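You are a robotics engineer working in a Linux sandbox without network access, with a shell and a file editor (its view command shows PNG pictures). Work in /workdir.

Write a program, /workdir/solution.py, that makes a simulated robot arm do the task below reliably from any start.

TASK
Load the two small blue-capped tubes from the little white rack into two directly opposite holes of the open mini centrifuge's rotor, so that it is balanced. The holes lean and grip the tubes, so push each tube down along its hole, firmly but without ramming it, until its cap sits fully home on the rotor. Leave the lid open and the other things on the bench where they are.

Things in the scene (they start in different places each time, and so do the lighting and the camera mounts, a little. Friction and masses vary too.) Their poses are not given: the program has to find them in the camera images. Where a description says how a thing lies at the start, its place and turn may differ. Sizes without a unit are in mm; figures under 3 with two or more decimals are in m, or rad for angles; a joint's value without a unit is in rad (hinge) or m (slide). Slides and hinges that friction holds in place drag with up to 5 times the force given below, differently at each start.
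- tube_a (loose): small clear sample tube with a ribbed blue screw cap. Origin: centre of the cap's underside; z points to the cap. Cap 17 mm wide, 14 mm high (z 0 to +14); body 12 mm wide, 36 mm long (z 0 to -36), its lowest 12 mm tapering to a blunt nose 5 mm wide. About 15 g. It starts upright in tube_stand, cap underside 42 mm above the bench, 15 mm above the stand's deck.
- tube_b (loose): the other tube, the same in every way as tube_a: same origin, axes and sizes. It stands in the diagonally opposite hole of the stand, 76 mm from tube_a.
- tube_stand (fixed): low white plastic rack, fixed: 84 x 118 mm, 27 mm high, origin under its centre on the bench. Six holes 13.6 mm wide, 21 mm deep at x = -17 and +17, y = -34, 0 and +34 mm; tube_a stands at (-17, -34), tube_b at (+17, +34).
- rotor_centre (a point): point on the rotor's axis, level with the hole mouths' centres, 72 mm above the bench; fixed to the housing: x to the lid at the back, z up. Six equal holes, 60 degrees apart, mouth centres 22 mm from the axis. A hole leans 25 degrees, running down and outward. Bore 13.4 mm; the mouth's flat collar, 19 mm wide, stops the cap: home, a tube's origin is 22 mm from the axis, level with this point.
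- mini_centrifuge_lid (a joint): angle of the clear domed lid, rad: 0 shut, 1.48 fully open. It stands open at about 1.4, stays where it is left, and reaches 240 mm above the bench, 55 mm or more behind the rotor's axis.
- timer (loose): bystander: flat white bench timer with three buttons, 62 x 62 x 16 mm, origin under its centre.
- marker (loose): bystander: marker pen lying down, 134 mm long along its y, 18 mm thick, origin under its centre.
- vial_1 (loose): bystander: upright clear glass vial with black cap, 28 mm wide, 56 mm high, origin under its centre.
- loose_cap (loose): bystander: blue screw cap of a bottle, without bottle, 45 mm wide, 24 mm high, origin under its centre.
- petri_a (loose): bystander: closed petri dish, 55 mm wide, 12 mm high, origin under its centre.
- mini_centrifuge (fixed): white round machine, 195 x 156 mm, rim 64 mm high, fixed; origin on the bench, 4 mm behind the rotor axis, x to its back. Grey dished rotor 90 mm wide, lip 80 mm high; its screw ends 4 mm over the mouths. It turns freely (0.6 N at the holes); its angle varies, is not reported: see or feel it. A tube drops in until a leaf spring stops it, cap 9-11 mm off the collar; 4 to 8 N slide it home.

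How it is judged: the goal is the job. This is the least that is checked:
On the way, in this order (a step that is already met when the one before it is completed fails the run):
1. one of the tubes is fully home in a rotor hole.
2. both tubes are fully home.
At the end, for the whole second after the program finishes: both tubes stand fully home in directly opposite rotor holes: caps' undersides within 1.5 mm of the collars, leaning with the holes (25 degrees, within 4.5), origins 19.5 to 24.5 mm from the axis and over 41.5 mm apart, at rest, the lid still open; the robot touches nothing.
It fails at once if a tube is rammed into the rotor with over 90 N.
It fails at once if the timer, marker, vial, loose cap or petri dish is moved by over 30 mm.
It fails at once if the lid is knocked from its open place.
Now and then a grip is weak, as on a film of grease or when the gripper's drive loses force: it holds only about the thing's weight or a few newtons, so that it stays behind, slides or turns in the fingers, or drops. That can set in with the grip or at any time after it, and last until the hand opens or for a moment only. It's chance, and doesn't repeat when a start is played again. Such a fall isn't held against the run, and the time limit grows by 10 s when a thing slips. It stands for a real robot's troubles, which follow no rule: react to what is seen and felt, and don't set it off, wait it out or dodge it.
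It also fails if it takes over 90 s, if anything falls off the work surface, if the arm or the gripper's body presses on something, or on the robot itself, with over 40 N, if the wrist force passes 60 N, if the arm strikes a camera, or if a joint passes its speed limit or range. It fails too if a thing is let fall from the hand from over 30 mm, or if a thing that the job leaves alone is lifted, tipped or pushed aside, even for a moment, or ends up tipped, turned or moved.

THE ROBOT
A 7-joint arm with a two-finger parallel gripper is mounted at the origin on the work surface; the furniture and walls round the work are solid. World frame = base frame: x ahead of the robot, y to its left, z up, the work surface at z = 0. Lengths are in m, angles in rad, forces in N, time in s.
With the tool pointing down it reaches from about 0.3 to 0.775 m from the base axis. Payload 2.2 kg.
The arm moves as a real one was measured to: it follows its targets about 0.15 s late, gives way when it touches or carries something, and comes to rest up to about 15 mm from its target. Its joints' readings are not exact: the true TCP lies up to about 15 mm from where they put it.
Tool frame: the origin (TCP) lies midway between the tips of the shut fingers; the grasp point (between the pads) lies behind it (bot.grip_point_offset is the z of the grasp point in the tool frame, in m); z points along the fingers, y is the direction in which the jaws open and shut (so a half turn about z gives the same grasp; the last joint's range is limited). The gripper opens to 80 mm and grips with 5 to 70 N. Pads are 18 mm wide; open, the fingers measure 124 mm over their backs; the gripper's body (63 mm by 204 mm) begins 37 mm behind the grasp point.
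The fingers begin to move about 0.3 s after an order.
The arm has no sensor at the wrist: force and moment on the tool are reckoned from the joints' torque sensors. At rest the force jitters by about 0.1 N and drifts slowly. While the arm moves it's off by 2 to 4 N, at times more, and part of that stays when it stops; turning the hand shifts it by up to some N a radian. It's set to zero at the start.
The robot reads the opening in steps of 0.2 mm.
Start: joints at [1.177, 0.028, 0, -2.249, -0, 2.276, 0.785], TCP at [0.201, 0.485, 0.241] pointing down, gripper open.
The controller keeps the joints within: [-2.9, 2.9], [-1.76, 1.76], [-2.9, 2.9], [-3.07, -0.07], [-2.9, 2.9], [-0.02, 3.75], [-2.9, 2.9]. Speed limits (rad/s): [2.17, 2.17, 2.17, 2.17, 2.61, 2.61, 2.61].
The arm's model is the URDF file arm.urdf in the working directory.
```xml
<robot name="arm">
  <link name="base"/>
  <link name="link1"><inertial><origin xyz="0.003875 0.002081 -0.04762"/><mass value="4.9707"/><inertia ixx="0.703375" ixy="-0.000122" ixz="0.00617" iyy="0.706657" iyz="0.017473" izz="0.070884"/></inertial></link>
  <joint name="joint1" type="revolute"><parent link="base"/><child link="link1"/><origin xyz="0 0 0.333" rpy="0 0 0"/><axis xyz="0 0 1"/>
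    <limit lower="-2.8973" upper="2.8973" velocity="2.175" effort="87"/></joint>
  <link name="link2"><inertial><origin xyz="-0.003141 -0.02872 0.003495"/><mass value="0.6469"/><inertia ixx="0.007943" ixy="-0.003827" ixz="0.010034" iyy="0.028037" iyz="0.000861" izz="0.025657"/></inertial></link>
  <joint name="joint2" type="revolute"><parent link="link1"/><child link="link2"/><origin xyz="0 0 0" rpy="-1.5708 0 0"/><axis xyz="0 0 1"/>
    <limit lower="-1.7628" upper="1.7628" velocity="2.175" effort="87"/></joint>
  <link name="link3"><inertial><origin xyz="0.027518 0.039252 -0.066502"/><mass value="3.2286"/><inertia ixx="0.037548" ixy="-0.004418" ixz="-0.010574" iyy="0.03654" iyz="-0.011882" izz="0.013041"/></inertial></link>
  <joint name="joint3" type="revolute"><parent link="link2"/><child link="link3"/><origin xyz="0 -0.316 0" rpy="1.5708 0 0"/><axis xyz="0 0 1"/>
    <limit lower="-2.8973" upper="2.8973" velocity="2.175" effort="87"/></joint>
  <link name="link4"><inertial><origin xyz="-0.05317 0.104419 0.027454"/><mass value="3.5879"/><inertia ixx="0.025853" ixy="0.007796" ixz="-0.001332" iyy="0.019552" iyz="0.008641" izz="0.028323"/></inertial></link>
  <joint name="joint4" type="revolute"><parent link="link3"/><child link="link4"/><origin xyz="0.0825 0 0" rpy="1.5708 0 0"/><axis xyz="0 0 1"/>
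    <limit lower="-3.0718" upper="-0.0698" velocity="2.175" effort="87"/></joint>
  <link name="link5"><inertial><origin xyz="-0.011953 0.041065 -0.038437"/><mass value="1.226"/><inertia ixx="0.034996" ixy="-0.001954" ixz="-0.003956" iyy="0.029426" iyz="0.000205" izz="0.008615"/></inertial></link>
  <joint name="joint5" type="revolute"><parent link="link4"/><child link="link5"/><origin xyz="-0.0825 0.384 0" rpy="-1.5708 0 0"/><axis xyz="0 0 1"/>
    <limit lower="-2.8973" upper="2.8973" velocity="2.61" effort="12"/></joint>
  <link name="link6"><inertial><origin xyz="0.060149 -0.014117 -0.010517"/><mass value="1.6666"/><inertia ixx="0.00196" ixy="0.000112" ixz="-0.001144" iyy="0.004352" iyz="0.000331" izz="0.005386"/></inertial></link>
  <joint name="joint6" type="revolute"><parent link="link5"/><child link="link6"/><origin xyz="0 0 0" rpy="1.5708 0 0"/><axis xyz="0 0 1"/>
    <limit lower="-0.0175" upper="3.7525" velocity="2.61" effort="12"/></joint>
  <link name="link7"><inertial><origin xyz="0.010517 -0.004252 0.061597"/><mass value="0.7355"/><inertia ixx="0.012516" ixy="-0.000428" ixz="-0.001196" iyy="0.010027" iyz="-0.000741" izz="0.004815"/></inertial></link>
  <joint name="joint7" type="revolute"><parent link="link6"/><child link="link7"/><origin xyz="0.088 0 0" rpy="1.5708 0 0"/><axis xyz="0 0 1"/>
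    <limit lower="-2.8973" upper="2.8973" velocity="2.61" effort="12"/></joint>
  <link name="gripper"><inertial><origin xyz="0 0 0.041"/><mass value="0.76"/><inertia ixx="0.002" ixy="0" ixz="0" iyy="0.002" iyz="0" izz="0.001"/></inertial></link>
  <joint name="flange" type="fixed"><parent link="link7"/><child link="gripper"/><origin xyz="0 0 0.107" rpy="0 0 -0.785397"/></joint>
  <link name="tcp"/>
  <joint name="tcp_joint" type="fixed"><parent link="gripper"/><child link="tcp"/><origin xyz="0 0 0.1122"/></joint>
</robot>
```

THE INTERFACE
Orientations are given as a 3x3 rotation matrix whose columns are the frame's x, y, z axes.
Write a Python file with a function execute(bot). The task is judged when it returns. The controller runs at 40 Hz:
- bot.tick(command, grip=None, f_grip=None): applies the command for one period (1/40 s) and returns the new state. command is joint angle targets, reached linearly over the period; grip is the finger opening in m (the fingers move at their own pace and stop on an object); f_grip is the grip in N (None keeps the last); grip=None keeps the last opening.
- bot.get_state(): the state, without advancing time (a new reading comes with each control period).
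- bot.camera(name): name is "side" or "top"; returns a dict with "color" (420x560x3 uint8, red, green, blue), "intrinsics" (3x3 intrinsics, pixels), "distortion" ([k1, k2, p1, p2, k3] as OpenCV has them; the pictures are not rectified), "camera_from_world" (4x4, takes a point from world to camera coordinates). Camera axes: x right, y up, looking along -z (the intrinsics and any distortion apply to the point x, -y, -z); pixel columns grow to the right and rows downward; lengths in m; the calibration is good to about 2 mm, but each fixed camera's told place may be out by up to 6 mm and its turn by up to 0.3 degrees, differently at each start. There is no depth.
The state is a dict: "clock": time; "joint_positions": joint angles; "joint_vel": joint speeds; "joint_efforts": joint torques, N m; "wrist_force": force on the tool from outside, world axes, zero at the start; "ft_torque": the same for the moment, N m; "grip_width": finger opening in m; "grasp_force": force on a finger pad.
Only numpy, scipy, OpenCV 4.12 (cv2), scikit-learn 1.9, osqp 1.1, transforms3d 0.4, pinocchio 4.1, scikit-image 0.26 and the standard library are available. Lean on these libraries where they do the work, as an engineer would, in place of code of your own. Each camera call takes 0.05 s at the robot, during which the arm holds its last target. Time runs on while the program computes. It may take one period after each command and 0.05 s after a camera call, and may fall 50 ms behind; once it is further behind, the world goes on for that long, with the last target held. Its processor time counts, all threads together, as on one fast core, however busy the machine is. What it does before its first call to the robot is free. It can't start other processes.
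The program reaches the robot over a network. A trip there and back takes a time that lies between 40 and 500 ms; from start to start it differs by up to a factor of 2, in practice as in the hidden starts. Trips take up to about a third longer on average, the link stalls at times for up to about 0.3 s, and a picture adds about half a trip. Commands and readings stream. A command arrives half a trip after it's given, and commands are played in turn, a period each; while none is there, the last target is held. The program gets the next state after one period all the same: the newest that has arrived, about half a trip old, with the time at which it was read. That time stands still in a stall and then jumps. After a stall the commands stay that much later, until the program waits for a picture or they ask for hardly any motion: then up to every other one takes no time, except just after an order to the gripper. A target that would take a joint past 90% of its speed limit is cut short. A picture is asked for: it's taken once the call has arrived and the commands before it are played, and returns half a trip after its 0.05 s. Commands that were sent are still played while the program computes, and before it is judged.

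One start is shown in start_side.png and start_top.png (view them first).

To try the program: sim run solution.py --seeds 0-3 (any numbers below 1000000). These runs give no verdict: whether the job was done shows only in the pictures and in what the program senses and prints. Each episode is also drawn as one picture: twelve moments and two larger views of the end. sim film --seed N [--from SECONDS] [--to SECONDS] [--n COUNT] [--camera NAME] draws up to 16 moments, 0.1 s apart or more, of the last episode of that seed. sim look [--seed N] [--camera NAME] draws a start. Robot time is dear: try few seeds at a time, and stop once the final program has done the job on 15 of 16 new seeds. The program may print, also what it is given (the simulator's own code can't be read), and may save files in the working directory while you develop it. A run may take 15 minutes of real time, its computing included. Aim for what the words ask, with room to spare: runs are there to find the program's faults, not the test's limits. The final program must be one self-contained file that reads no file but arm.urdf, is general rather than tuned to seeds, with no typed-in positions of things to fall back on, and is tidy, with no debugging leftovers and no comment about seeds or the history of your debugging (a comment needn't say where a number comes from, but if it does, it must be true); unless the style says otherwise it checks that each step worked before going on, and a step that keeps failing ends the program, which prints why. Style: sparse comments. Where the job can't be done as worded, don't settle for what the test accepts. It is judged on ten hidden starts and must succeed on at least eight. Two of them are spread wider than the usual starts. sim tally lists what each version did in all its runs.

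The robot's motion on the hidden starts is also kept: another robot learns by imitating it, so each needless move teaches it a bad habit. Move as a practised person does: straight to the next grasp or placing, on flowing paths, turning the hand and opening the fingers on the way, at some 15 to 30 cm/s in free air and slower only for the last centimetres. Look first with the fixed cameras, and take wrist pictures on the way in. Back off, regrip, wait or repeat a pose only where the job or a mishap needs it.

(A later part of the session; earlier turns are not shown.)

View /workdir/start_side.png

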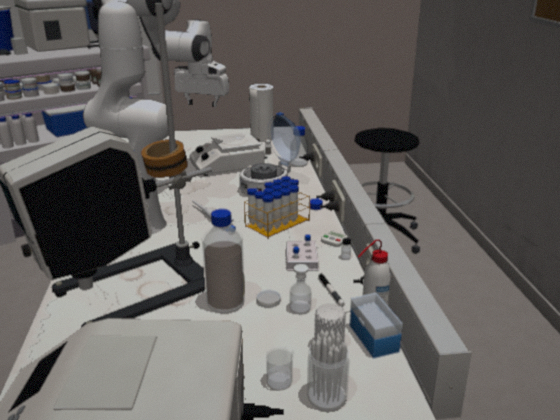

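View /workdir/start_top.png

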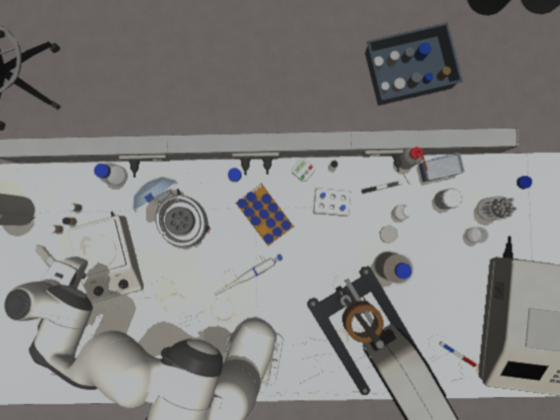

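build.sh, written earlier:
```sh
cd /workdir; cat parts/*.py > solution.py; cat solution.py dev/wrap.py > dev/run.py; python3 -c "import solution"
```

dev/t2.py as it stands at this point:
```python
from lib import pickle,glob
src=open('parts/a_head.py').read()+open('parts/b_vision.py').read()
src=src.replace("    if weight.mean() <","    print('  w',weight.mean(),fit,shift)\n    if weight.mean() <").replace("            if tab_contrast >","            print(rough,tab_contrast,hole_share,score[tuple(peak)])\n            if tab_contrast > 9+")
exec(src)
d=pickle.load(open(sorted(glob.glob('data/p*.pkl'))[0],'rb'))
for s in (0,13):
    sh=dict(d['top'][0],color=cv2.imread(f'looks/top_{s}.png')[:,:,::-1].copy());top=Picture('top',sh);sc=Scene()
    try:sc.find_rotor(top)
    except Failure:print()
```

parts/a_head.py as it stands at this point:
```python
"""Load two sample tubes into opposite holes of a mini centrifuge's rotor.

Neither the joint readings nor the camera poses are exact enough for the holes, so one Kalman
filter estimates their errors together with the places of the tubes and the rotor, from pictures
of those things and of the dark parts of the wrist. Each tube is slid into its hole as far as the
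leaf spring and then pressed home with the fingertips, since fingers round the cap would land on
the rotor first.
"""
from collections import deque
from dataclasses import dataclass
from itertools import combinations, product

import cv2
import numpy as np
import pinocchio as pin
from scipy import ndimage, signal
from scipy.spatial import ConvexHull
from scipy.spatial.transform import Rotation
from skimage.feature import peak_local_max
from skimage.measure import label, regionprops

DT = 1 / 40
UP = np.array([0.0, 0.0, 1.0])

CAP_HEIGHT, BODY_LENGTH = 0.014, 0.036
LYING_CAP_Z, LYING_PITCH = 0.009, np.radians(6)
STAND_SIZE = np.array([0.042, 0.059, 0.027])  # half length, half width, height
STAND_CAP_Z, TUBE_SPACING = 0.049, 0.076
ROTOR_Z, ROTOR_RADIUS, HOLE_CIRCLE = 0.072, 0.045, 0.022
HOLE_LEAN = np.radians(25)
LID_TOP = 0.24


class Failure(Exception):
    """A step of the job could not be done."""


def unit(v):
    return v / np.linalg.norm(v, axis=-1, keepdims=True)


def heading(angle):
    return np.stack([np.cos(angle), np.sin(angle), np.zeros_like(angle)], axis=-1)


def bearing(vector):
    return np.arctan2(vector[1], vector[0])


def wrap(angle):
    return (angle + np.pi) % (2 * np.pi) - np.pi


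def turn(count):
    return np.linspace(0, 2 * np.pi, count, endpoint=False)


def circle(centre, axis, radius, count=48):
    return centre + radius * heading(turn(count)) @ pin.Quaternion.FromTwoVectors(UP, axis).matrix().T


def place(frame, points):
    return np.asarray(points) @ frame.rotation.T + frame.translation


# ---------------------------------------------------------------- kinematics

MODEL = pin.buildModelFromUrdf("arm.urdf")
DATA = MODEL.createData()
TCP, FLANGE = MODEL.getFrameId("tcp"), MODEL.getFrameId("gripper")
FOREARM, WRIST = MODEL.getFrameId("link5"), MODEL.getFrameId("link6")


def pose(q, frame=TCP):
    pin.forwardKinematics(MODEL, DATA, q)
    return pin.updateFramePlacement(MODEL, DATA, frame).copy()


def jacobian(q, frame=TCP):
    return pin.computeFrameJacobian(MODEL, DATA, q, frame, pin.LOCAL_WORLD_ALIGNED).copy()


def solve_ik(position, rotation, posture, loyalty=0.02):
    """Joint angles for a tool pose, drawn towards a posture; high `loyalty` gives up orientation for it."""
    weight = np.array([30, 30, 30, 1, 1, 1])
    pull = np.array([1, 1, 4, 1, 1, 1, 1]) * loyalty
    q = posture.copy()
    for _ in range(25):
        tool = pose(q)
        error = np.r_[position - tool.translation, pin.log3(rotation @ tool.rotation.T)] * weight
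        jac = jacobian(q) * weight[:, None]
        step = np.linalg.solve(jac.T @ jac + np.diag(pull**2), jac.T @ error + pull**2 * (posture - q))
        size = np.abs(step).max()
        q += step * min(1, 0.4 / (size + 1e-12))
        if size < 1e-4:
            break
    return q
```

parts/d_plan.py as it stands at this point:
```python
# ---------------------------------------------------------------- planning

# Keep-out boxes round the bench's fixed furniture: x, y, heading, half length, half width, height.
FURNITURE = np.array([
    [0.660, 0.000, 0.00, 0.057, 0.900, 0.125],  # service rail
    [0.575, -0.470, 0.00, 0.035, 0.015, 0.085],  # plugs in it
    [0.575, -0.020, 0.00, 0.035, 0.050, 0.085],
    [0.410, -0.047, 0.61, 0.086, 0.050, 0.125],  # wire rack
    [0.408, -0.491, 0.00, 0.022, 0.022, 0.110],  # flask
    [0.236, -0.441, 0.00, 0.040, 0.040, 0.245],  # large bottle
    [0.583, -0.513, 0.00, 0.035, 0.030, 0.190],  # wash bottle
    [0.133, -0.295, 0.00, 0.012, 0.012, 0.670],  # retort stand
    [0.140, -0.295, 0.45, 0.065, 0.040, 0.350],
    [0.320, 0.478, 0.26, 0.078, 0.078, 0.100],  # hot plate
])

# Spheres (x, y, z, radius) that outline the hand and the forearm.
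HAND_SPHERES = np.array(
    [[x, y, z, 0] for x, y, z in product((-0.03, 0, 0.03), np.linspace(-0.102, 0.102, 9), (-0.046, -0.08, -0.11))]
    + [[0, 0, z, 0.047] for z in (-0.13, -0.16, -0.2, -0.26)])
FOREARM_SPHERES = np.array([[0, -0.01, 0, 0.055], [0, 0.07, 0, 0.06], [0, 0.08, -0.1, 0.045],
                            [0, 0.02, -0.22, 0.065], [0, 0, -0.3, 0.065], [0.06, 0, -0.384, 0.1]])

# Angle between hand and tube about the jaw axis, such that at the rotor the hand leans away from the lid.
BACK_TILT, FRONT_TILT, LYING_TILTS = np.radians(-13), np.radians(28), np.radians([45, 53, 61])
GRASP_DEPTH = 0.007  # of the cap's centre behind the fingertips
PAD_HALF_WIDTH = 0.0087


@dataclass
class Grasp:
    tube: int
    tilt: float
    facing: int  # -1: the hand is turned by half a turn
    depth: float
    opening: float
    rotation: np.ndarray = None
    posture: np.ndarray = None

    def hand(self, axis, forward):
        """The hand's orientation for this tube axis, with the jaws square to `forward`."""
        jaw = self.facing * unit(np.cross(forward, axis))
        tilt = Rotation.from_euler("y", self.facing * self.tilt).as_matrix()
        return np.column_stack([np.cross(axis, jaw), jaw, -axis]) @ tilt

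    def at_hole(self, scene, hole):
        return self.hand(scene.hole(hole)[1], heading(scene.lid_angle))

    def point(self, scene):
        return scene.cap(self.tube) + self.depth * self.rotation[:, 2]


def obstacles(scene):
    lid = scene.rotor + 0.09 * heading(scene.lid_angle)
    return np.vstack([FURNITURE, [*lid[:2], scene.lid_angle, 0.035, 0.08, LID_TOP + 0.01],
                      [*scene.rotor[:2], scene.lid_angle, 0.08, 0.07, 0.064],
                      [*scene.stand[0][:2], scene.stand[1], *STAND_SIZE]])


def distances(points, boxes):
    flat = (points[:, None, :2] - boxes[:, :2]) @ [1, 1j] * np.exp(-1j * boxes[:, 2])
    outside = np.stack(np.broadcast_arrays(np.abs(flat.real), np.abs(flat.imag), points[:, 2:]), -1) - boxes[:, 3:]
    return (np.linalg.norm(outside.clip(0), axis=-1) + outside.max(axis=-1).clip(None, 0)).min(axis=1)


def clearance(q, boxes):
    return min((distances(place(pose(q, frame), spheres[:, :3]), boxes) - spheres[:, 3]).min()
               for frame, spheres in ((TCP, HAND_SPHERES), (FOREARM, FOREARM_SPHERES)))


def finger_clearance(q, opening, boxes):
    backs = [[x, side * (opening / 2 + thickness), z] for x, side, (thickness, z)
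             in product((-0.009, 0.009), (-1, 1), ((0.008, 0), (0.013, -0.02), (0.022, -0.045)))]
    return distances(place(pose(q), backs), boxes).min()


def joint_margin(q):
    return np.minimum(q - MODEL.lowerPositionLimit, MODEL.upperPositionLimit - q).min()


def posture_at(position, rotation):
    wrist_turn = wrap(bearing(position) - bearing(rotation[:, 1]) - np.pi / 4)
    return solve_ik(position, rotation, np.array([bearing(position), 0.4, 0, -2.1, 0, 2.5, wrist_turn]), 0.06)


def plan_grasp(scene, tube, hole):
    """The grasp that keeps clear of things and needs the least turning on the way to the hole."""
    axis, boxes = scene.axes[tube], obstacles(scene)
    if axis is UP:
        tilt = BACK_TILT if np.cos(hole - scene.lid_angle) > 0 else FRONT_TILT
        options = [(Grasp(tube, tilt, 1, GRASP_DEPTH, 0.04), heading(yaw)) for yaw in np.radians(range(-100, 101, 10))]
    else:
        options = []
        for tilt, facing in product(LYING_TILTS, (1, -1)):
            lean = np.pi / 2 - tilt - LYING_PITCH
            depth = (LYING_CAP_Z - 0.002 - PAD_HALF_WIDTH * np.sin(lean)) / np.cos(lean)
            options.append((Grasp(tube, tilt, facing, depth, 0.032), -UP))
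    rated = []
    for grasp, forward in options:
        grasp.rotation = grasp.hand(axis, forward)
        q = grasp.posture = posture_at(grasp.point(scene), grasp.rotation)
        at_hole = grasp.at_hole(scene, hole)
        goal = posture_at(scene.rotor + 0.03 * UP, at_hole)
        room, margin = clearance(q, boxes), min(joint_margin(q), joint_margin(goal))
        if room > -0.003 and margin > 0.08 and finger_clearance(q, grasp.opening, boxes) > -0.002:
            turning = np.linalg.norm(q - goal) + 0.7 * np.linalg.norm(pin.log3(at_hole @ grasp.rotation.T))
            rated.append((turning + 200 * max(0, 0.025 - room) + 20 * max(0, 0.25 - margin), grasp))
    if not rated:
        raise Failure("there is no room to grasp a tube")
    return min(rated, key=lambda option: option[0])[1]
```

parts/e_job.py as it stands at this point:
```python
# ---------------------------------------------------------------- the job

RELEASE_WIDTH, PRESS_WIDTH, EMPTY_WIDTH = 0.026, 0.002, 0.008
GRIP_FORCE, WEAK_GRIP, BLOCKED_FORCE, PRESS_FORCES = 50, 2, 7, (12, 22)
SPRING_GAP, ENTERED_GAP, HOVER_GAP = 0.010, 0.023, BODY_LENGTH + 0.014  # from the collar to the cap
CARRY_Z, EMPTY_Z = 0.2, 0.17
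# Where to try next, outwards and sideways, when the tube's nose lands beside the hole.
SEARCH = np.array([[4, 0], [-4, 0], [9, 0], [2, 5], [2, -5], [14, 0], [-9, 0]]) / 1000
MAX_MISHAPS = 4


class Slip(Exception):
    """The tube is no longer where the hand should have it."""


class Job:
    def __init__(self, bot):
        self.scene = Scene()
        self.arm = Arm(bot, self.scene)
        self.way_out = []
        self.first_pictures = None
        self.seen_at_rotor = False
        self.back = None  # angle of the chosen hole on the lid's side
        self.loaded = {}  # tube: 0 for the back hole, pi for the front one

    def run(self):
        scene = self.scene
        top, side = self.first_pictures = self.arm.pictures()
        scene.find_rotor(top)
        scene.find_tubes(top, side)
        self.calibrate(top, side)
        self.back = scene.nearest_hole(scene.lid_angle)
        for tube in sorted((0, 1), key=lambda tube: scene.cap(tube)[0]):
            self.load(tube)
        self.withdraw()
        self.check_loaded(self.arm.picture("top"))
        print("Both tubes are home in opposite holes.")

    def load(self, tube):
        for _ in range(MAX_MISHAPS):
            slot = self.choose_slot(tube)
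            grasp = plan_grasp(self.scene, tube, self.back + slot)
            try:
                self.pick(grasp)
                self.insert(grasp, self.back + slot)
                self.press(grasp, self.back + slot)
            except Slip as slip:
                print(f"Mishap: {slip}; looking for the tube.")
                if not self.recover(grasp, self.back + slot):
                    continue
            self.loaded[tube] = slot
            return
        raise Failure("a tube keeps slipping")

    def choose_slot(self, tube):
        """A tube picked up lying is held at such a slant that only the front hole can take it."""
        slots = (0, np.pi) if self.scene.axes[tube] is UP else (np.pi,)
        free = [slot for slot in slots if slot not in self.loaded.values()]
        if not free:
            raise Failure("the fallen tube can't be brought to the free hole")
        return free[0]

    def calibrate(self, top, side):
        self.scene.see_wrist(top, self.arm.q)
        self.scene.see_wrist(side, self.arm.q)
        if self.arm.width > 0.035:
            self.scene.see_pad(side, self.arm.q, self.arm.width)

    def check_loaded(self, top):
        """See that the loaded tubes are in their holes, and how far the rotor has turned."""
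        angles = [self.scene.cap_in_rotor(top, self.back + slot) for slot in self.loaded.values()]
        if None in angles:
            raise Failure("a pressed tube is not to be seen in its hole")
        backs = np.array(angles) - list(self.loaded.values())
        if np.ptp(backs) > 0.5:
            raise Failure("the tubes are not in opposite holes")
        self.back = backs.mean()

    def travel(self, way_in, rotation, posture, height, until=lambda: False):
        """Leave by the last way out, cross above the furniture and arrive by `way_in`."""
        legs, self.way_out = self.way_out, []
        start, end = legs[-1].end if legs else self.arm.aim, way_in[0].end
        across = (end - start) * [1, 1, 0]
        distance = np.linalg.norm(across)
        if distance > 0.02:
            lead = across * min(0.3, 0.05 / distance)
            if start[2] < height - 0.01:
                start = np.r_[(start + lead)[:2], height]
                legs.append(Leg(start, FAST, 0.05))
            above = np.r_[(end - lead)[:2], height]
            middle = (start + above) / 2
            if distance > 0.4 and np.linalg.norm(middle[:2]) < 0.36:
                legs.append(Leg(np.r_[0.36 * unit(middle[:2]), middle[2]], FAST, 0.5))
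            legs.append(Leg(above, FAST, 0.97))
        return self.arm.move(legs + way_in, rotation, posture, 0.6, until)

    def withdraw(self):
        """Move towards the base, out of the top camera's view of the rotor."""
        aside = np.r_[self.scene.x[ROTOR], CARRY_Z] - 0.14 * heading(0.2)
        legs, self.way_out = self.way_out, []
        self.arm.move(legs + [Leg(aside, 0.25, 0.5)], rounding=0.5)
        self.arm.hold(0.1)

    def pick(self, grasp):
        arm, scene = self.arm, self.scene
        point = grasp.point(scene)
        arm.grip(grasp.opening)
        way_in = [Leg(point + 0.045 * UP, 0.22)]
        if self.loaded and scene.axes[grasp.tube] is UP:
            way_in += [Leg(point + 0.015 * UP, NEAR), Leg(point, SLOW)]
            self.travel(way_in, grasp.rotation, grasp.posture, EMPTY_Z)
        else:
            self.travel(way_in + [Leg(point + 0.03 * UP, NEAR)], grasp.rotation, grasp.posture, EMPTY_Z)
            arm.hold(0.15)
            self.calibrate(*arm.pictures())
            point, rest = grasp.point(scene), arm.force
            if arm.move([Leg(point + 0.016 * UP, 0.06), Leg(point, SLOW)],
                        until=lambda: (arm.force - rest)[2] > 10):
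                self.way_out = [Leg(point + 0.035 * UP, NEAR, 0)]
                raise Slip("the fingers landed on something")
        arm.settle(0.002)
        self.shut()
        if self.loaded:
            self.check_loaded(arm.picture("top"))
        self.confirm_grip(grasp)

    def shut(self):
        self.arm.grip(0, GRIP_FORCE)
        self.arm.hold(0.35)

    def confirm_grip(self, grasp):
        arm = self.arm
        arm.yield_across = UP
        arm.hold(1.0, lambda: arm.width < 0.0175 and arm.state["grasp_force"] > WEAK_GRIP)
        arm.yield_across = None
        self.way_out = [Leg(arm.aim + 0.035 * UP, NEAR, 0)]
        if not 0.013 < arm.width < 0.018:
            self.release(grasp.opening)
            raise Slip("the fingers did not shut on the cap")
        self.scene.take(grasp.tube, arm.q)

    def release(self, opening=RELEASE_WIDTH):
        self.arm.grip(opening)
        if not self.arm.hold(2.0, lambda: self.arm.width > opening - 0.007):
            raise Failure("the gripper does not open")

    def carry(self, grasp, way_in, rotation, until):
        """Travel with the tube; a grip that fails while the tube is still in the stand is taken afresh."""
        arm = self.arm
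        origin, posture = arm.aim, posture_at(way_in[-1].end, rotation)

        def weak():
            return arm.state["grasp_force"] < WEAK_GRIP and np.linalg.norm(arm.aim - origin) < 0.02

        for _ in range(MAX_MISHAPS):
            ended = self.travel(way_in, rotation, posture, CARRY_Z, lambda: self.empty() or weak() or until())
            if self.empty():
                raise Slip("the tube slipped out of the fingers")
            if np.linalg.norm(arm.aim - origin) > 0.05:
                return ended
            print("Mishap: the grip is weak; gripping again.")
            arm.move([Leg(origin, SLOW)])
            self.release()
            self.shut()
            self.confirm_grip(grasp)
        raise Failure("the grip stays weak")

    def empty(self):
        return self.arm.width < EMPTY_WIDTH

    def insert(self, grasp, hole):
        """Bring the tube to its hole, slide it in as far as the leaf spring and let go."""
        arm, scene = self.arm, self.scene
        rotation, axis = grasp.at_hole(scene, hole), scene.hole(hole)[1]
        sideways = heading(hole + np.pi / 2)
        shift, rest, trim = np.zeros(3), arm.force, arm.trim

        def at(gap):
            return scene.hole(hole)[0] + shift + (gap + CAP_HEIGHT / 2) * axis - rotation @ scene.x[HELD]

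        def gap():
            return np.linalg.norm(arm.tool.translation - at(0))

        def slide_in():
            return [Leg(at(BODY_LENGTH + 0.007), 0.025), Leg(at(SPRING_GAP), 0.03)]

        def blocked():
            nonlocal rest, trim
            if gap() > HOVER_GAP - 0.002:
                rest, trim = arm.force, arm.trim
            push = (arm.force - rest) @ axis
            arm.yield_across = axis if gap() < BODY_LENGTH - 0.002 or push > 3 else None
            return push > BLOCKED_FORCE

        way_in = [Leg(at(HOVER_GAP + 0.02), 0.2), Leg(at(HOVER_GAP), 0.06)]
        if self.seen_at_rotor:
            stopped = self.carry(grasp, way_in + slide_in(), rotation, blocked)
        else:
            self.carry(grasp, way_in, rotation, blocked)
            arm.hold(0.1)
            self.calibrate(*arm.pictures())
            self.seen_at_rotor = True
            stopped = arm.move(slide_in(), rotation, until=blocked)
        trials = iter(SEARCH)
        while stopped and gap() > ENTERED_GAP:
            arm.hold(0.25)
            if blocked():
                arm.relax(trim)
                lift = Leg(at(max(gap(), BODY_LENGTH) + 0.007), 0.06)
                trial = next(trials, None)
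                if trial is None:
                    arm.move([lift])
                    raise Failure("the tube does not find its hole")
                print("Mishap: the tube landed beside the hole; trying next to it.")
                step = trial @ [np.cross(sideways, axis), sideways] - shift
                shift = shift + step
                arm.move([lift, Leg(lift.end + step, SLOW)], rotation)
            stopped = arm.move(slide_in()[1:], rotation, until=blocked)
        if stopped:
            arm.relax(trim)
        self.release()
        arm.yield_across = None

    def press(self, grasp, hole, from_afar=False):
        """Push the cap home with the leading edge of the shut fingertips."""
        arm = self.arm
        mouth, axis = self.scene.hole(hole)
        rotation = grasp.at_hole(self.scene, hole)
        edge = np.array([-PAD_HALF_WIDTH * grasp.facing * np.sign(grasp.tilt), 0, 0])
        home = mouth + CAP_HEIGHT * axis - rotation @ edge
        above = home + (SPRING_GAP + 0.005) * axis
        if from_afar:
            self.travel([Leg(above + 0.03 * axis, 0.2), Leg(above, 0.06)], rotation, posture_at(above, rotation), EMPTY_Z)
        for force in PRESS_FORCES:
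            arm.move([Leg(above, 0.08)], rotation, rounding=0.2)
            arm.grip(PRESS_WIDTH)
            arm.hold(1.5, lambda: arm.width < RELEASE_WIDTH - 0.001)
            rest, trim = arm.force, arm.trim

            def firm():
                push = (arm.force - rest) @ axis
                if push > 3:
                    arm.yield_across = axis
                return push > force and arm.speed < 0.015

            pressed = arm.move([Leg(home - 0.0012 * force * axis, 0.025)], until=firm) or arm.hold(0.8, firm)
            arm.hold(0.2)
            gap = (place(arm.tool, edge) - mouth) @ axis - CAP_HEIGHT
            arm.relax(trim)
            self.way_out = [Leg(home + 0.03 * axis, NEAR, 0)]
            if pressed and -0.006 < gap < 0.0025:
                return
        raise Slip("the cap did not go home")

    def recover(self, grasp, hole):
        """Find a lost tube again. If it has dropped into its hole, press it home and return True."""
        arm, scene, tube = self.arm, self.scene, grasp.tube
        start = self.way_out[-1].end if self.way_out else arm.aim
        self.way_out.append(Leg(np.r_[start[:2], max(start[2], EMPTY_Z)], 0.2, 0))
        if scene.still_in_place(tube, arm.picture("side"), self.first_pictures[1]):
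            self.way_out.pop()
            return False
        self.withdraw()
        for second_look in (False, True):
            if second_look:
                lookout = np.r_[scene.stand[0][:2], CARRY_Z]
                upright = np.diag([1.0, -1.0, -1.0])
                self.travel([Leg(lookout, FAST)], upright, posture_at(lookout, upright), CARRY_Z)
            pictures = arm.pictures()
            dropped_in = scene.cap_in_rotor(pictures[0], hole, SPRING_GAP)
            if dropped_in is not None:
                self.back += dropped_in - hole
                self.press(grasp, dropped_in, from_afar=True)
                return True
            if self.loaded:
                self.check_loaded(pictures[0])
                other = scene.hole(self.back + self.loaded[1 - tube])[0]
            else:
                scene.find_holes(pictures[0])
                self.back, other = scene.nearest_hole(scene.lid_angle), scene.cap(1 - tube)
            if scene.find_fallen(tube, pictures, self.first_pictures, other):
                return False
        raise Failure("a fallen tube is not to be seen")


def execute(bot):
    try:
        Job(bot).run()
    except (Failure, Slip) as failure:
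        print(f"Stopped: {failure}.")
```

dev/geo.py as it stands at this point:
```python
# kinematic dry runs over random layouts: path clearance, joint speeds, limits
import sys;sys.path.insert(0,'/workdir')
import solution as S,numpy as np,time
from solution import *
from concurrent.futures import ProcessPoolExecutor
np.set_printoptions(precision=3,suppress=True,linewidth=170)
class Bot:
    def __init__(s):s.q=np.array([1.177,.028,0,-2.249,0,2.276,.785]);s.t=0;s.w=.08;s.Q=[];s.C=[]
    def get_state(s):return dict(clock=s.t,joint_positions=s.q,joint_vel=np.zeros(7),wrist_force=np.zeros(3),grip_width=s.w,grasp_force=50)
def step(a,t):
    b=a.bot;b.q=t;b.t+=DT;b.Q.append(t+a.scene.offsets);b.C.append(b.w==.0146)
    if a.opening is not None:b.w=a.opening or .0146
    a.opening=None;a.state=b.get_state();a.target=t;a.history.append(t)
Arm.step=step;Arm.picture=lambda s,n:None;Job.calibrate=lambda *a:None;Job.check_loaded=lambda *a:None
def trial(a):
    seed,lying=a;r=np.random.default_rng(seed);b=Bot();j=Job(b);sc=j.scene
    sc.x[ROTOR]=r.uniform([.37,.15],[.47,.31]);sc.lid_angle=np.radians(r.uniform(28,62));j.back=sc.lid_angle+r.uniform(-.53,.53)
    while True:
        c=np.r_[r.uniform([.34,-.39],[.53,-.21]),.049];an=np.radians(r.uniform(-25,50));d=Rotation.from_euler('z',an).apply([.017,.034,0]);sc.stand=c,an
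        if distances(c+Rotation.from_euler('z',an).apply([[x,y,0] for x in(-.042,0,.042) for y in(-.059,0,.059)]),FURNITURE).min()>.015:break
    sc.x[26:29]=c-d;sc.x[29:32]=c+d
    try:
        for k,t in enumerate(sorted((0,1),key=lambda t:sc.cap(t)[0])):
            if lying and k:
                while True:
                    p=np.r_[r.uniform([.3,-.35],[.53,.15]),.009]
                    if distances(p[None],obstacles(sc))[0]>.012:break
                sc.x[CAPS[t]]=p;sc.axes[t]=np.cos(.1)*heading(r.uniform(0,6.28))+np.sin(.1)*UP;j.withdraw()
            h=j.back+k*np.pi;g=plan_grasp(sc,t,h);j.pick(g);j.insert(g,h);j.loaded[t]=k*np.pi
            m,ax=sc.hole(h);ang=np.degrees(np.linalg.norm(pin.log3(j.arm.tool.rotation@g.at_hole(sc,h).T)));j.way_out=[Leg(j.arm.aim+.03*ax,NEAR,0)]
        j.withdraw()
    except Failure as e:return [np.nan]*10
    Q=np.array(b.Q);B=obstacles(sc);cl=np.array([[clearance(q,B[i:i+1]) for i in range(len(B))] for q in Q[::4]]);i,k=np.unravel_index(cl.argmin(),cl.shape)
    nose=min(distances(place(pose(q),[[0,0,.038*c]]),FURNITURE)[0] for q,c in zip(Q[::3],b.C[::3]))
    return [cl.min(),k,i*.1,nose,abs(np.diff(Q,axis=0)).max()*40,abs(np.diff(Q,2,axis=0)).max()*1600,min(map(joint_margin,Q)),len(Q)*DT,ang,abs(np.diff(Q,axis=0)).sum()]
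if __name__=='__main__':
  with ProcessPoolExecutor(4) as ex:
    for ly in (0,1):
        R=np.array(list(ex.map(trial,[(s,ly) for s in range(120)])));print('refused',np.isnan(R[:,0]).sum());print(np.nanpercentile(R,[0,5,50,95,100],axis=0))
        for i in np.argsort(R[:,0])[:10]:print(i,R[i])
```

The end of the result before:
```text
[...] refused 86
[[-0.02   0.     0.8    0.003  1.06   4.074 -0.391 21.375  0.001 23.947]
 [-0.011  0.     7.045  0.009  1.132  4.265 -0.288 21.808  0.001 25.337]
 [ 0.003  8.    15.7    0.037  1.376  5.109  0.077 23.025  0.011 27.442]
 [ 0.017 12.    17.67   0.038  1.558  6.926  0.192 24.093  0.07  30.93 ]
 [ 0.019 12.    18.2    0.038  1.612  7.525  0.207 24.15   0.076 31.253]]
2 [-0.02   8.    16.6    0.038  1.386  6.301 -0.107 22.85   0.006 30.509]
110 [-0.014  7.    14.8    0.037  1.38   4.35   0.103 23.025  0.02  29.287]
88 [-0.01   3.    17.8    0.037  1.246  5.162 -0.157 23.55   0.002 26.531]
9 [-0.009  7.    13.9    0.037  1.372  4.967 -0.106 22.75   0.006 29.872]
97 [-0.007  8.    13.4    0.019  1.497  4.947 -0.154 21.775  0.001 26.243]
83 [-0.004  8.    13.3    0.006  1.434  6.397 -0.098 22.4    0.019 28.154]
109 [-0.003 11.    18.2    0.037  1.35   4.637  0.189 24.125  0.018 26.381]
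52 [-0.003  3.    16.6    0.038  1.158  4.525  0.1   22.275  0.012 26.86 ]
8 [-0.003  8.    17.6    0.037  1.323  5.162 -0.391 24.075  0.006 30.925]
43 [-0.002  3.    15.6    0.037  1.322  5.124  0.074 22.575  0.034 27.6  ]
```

```bash
cd /workdir; cat > dev/geo2.py <<'E'
from geo import *
import geo
o=geo.plan_grasp
def pg(sc,t,h):
    log=[];oc=S.clearance
    def c(q,B):
        v=[oc(q,B[i:i+1]) for i in range(len(B))];m=np.minimum(q-MODEL.lowerPositionLimit,MODEL.upperPositionLimit-q);g=sys._getframe(1).f_locals['goal'];log.append('%d:%d j%d:%.2f g%.2f'%(np.argmin(v),min(v)*1e3,m.argmin()+1,m.min(),joint_margin(g)));return min(v)
    S.clearance=c
    try:return o(sc,t,h)
    except Failure:print(sc.cap(t),round(np.cos(h-sc.lid_angle)),np.degrees(bearing(sc.axes[t])).round(),log[::2] if len(log)>9 else log);raise
    finally:S.clearance=oc
geo.plan_grasp=pg
for s in range(120):
    jm=[];geo.joint_margin=lambda q:(jm.append(q),joint_margin(q))[1]
    r=trial((s,0))
    if r[6]<.07:i=np.argmin([joint_margin(q) for q in jm]);print(s,i/40,jm[i],pose(jm[i]).translation)
for s in range(14):trial((s,1))
E
OMP_NUM_THREADS=1 python3 dev/geo2.py
```

```text
3 20.65 [ 0.582 -0.678  0.007 -3.037  0.002  2.389  0.393] [0.241 0.16  0.2  ]
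[ 0.355 -0.39   0.049] -1 0.0 ['7:-52 j7:-0.01 g0.37', '7:-80 j7:0.09 g0.37', '5:-20 j6:0.25 g0.37', '8:-49 j6:0.25 g0.37', '5:-16 j4:0.79 g0.37', '5:-39 j4:0.78 g0.37', '5:-50 j4:0.81 g0.37', '5:-35 j4:0.88 g0.37', '5:-33 j4:0.97 g0.37', '5:-34 j7:1.05 g0.37', '5:-18 j7:0.87 g0.37']
[ 0.359 -0.368  0.049] -1 0.0 ['7:-43 j7:-0.06 g0.83', '7:-71 j7:0.03 g0.83', '5:-9 j6:0.23 g0.83', '8:-35 j6:0.22 g0.83', '5:-19 j4:0.76 g0.83', '5:-17 j4:0.74 g0.83', '5:-46 j4:0.76 g0.83', '5:-31 j4:0.83 g0.83', '5:-20 j4:0.91 g0.83', '5:-22 j4:1.01 g0.83', '5:-11 j7:0.88 g0.83']
[ 0.35  -0.422  0.049] 1 0.0 ['5:-32 j4:0.99 g0.35', '5:-27 j4:1.02 g0.35', '5:-24 j4:1.04 g0.35', '7:-11 j4:1.04 g0.35', '7:-12 j4:1.02 g0.35', '7:-12 j4:0.99 g0.35', '7:-14 j4:0.94 g0.35', '7:-17 j4:0.89 g0.35', '7:-20 j4:0.84 g0.35', '5:-23 j4:0.80 g0.35', '5:-27 j4:0.76 g0.35']
[ 0.347 -0.426  0.049] 1 0.0 ['5:-35 j4:0.99 g0.56', '5:-30 j4:1.03 g0.56', '5:-21 j4:1.05 g0.56', '7:-14 j4:1.05 g0.56', '7:-14 j4:1.03 g0.56', '7:-15 j4:0.99 g0.56', '7:-16 j4:0.94 g0.56', '7:-19 j4:0.89 g0.56', '7:-22 j4:0.85 g0.56', '5:-28 j4:0.80 g0.56', '5:-31 j4:0.76 g0.56']
44 20.375 [ 0.732 -0.699 -0.036 -3.076 -0.514  2.434  1.146] [0.245 0.163 0.2  ]
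60 20.1 [ 0.6   -0.688 -0.034 -3.065 -0.525  2.41   1.233] [0.265 0.127 0.2  ]
[ 0.371 -0.419  0.049] 1 0.0 ['5:-14 j4:1.03 g0.46', '5:-9 j4:1.06 g0.46', '7:-7 j4:1.08 g0.46', '7:-8 j4:1.09 g0.46', '7:-8 j4:1.07 g0.46', '4:-17 j4:1.03 g0.46', '4:-18 j4:0.99 g0.46', '4:-16 j4:0.93 g0.46', '7:-17 j4:0.88 g0.46', '7:-19 j4:0.84 g0.46', '7:-15 j4:0.80 g0.46']
75 19.775 [ 0.562 -0.678 -0.009 -3.046 -0.128  2.42   0.545] [0.254 0.147 0.2  ]
[ 0.346 -0.404  0.049] 1 0.0 ['5:-36 j4:0.92 g0.48', '5:-28 j4:0.96 g0.48', '5:-28 j4:0.98 g0.48', '5:-10 j4:0.98 g0.48', '7:-5 j4:0.96 g0.48', '7:-6 j4:0.93 g0.48', '4:-13 j4:0.88 g0.48', '7:-11 j4:0.84 g0.48', '7:-15 j4:0.79 g0.48', '7:-17 j4:0.75 g0.48', '5:-28 j4:0.71 g0.48']
103 21.45 [ 0.645 -0.614 -0.026 -3.011 -0.379  2.436  1.096] [0.264 0.158 0.2  ]
111 21.35 [ 0.578 -0.685 -0.006 -3.046 -0.116  2.398  0.647] [0.248 0.149 0.2  ]
113 20.3 [ 0.579 -0.708 -0.003 -3.052 -0.092  2.357  0.847] [0.24  0.146 0.2  ]
[ 0.337 -0.407  0.049] 1 0.0 ['5:-32 j4:0.91 g0.63', '5:-36 j4:0.95 g0.63', '5:-37 j4:0.96 g0.63', '5:-9 j4:0.96 g0.63', '7:-7 j4:0.94 g0.63', '7:-7 j4:0.91 g0.63', '4:-20 j4:0.87 g0.63', '7:-13 j4:0.82 g0.63', '7:-17 j4:0.78 g0.63', '7:-19 j4:0.74 g0.63', '5:-37 j4:0.69 g0.63']
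[0.515 0.058 0.009] -1 1.0 ['0:-39 j2:0.94 g0.54', '0:-39 j7:0.59 g-0.76', '0:-27 j2:1.03 g0.57', '0:-27 j7:0.59 g-1.23', '10:-31 j2:1.11 g0.56', '10:-31 j7:0.60 g-1.64']
[0.306 0.027 0.009] -1 -166.0 ['3:-2 j6:-0.76 g0.64', '3:-2 j6:-0.76 g0.64', '3:-10 j6:-0.51 g0.51', '3:-10 j6:-0.51 g0.69', '3:-17 j6:-0.23 g0.00', '3:-17 j6:-0.23 g0.00']
[0.337 0.017 0.009] -1 41.0 ['3:-48 j4:0.63 g0.36', '3:-48 j7:0.37 g-0.92', '3:-48 j4:0.54 g0.43', '3:-48 j7:0.35 g-1.55', '3:-47 j4:0.45 g0.42', '3:-47 j7:0.33 g-1.95']
[0.34  0.086 0.009] -1 -164.0 ['3:3 j6:-0.63 g0.69', '3:3 j6:-0.63 g-0.91', '3:1 j6:-0.38 g0.68', '3:1 j6:-0.38 g-1.19', '3:-1 j6:-0.11 g0.68', '3:-1 j6:-0.11 g-1.46']
[0.524 0.099 0.009] -1 -56.0 ['0:-51 j2:1.05 g0.65', '0:-51 j2:1.05 g-0.45', '0:-42 j4:1.08 g0.69', '0:-42 j4:1.08 g-0.97', '0:-38 j4:1.01 g0.73', '0:-38 j4:1.01 g-1.48']
[0.312 0.075 0.009] -1 3.0 ['3:-28 j4:0.63 g0.48', '3:-28 j7:0.59 g-0.55', '3:-23 j4:0.53 g0.55', '3:-23 j4:0.53 g-1.17', '3:-16 j4:0.42 g0.04', '3:-16 j4:0.42 g0.04']
[0.489 0.049 0.009] -1 168.0 ['3:-49 j6:-0.19 g0.65', '3:-49 j6:-0.19 g-0.65', '3:-47 j6:0.03 g0.67', '3:-47 j6:0.03 g-1.08', '3:-45 j6:0.25 g0.69', '3:-45 j6:0.25 g-1.48']
[ 0.494 -0.137  0.009] -1 -16.0 ['0:-31 j2:0.96 g0.63', '0:-31 j7:0.54 g-0.92', '2:-18 j2:1.04 g0.63', '2:-18 j7:0.54 g-1.23', '2:-19 j4:1.09 g0.62', '2:-19 j7:0.54 g-1.51']
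[0.33  0.124 0.009] -1 -136.0 ['3:21 j6:-0.48 g0.46', '3:21 j6:-0.48 g-0.92', '11:22 j6:-0.27 g0.47', '11:22 j6:-0.27 g-1.30', '11:14 j6:-0.04 g0.46', '11:14 j6:-0.04 g-1.62']
[0.326 0.098 0.009] -1 -51.0 ['3:-28 j4:0.53 g0.55', '3:-28 j4:0.53 g-0.29', '3:-6 j4:0.47 g0.24', '3:-6 j4:0.47 g0.24', '3:14 j4:0.41 g0.01', '3:14 j4:0.41 g0.01']
[0.366 0.057 0.009] -1 30.0 ['3:-43 j4:0.78 g0.70', '3:-43 j7:0.42 g-0.64', '3:-43 j4:0.67 g0.72', '3:-43 j7:0.41 g-1.05', '3:-42 j4:0.57 g0.73', '3:-42 j7:0.40 g-1.45']
```

```bash
cd /workdir; python3 - <<'E'
s=open('parts/a_head.py').read()
s=s.replace("        step = np.linalg.solve(jac.T @ jac + np.diag(pull**2), jac.T @ error + pull**2 * (posture - q))\n",
'''        excess = q - np.clip(q, MODEL.lowerPositionLimit + LIMIT_MARGIN, MODEL.upperPositionLimit - LIMIT_MARGIN)
        step = np.linalg.solve(jac.T @ jac + np.diag(pull**2 + 20 * (excess != 0)),
                               jac.T @ error + pull**2 * (posture - q) - 20 * excess)
''').replace('getFrameId("link6")\n','getFrameId("link6")\nLIMIT_MARGIN = 0.1\n')
open('parts/a_head.py','w').write(s)
s=open('parts/d_plan.py').read()
a=s.index("def joint_margin");b=s.index("def plan_grasp");c=s.index("    rated = []")
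s=s[:a]+'''def angle_between(first, second):
    return np.linalg.norm(pin.log3(first @ second.T))


def posture_at(position, rotation, swivel=0.0):
    wrist_turn = wrap(bearing(position) - bearing(rotation[:, 1]) - np.pi / 4)
    usual = np.array([bearing(position) - swivel, 0.4, swivel, -2.1, 0, 2.5, wrist_turn])
    return solve_ik(position, rotation, usual, 0.06)


'''+s[b:c]+'''    goals = {(g.tilt, g.facing): g.at_hole(scene, hole) for g, _ in options}
    goals = {key: (rotation, posture_at(scene.rotor + 0.03 * UP, rotation)) for key, rotation in goals.items()}
    best = replace(options[0][0], cost=np.inf)
    for swivel in (0, -0.5, 0.5):
        for grasp, forward in options:
            grasp = replace(grasp, rotation=grasp.hand(axis, forward))
            q = posture_at(grasp.point(scene), grasp.rotation, swivel)
            at_hole, goal = goals[grasp.tilt, grasp.facing]
            room = clearance(q, boxes)
            strain = max(angle_between(pose(q).rotation, grasp.rotation), angle_between(pose(goal).rotation, at_hole))
            cost = (np.linalg.norm(q - goal) + 0.7 * angle_between(at_hole, grasp.rotation) + abs(swivel)
                    + 200 * max(0, 0.025 - room))
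            if (cost < best.cost and room > -0.005 and strain < 0.06
                    and finger_clearance(q, grasp.opening, boxes) > -0.002):
                best = replace(grasp, posture=q, cost=cost)
        if best.posture is not None and clearance(best.posture, boxes) > 0.02:
            break
    return best


'''
s=s.replace("    posture: np.ndarray = None\n","    posture: np.ndarray = None\n    cost: float = np.inf\n").replace("replace(options[0][0], cost=np.inf)","options[0][0]").replace("on the way to the hole.","on the way to the hole; its cost is\n    infinite if there is none.")
open('parts/d_plan.py','w').write(s)
s=open('parts/a_head.py').read().replace("import dataclass","import dataclass, replace");open('parts/a_head.py','w').write(s)
s=open('parts/e_job.py').read()
s=s.replace('''        for tube in sorted((0, 1), key=lambda tube: scene.cap(tube)[0]):
            self.load(tube)
''','''        first = min((0, 1), key=lambda tube: plan_grasp(scene, tube, self.back).cost
                    + plan_grasp(scene, 1 - tube, self.back + np.pi).cost)
        self.load(first)
        self.load(1 - first)
''').replace('''self.back + slot)
            try:''','''self.back + slot)
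            if np.isinf(grasp.cost):
                raise Failure("there is no room to grasp a tube")
            try:''')
a=s.index("    def withdraw");b=s.index("    def pick")
s=s[:a]+'''    def withdraw(self, angle=0.5):
        """Move aside, towards the stand, out of the top camera's view of the rotor."""
        rotor = bearing(self.scene.rotor)
        aside = INNER_REACH * heading(rotor + angle * np.sign(bearing(self.scene.stand[0]) - rotor)) + CARRY_Z * UP
        legs, self.way_out = self.way_out, []
        start = legs[-1].end if legs else self.arm.aim
        if start[2] < EMPTY_Z:
            legs.append(Leg(np.r_[(0.8 * start + 0.2 * aside)[:2], EMPTY_Z], FAST, 0.1))
        self.arm.move(legs + [Leg(aside, FAST, 0.5)], rounding=0.6)
        self.arm.hold(0.1)

'''+s[b:]
a=s.index("                lookout = ");b=s.index("            pictures = arm.pictures()")
s=s[:a]+"                self.withdraw(1.0)\n"+s[b:]
s=s.replace('''        start = self.way_out[-1].end if self.way_out else arm.aim
        self.way_out.append(Leg(np.r_[start[:2], max(start[2], EMPTY_Z)], 0.2, 0))
''','').replace("            self.way_out.pop()\n","").replace('''        self.withdraw()
        for second_look in (False, True):
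            if second_look:
                self.withdraw(1.0)
''','''        for angle in (0.5, 1.0):
            self.withdraw(angle)
''').replace("0.36","INNER_REACH").replace("CARRY_Z, EMPTY_Z = 0.2, 0.17","CARRY_Z, EMPTY_Z, INNER_REACH = 0.2, 0.17, 0.37")
open('parts/e_job.py','w').write(s)
s=open('dev/geo.py').read()
s=s.replace("class Bot","def joint_margin(q):return np.minimum(q-MODEL.lowerPositionLimit,MODEL.upperPositionLimit-q).min()\nclass Bot").replace("key=lambda t:sc.cap(t)[0]","key=lambda t:plan_grasp(sc,t,j.back).cost+plan_grasp(sc,1-t,j.back+np.pi).cost").replace(";j.pick(g)","\n            if np.isinf(g.cost):raise Failure()\n            j.pick(g)").replace("[.3,-.35],[.53,.15]","[.3,-.38],[.53,-.1]").replace("len(Q)*DT,ang,","len(Q)*DT,ang*g.facing,")
open('dev/geo.py','w').write(s)
E
sh dev/build.sh; OMP_NUM_THREADS=1 python3 dev/geo.py
```

```text
refused 0
[[-0.001  3.     0.8    0.009  0.816  2.219  0.084 19.85   0.    20.82 ]
 [ 0.004  5.     1.     0.025  0.866  2.295  0.126 20.499  0.    21.463]
 [ 0.01  10.    17.2    0.037  1.267  3.191  0.236 21.488  0.002 24.617]
 [ 0.014 10.    18.9    0.038  1.383  3.996  0.345 22.776  0.01  29.156]
 [ 0.015 10.    19.3    0.038  1.478 31.677  0.396 22.95   0.025 32.793]]
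35 [-0.001  5.     3.4    0.038  1.345  3.408  0.1   22.85   0.025 29.155]
25 [ 0.002  8.    12.6    0.037  1.333  3.993  0.126 21.15   0.004 25.226]
29 [ 0.002  5.     3.3    0.037  1.313  4.286  0.114 22.475  0.003 28.794]
115 [ 0.003  5.     3.3    0.038  1.381  3.174  0.1   22.75   0.005 28.889]
71 [ 0.004  4.     5.2    0.038  0.961  2.361  0.111 22.325  0.002 24.412]
3 [ 0.004 10.     1.     0.037  1.342  3.09   0.191 21.025  0.001 26.903]
75 [ 0.004 10.     1.     0.033  1.33   4.252  0.198 20.15   0.006 23.406]
80 [ 0.004  3.    19.3    0.037  0.895  2.581  0.24  21.175  0.001 21.068]
83 [ 0.005 10.     1.1    0.037  0.914  2.667  0.149 21.075  0.002 22.726]
59 [ 0.005  8.     3.3    0.037  1.318  3.875  0.24  22.65   0.001 32.793]
refused 66
[[ -0.111   0.      0.8    -0.025   1.187   3.863   0.06   22.25   -5.068  26.074]
 [ -0.1     0.65    2.495  -0.013   1.307   4.178   0.07   22.441  -3.558  26.994]
 [  0.005   7.     16.1     0.037   1.481   6.424   0.092  23.688  -0.023  29.962]
 [  0.018  12.     24.235   0.038   4.509  86.472   0.132  25.176   2.893  34.487]
 [  0.018  12.     24.7     0.038  14.125 555.349   0.161  25.6     4.533  37.466]]
52 [-0.111  7.    23.7    0.038  2.471 30.073  0.076 24.425 -0.678 33.142]
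15 [-0.104  7.    24.5    0.037  4.168 71.449  0.073 25.225 -2.064 33.336]
94 [-0.101  7.    24.7    0.037  2.891 38.029  0.074 25.325 -0.725 37.466]
100 [-0.099  7.    22.9    0.038  3.239 67.101  0.074 23.675 -1.64  32.589]
89 [ -0.097   7.     23.7     0.038   5.143 114.373   0.066  24.375  -0.205  33.102]
112 [-0.091  7.    24.2    0.037  2.702 35.008  0.075 24.85  -0.64  34.915]
67 [ -0.088   7.     23.3     0.037  10.992 397.653   0.063  24.075  -0.939  33.156]
108 [-0.082  7.    24.3    0.037  1.877  5.263  0.161 24.7   -0.257 34.256]
83 [ -0.049   7.     22.3     0.037  14.125 555.349   0.06   22.925  -0.495  31.614]
119 [-0.012  3.    16.1    0.037  1.43   4.462  0.084 25.15  -0.028 32.352]
```

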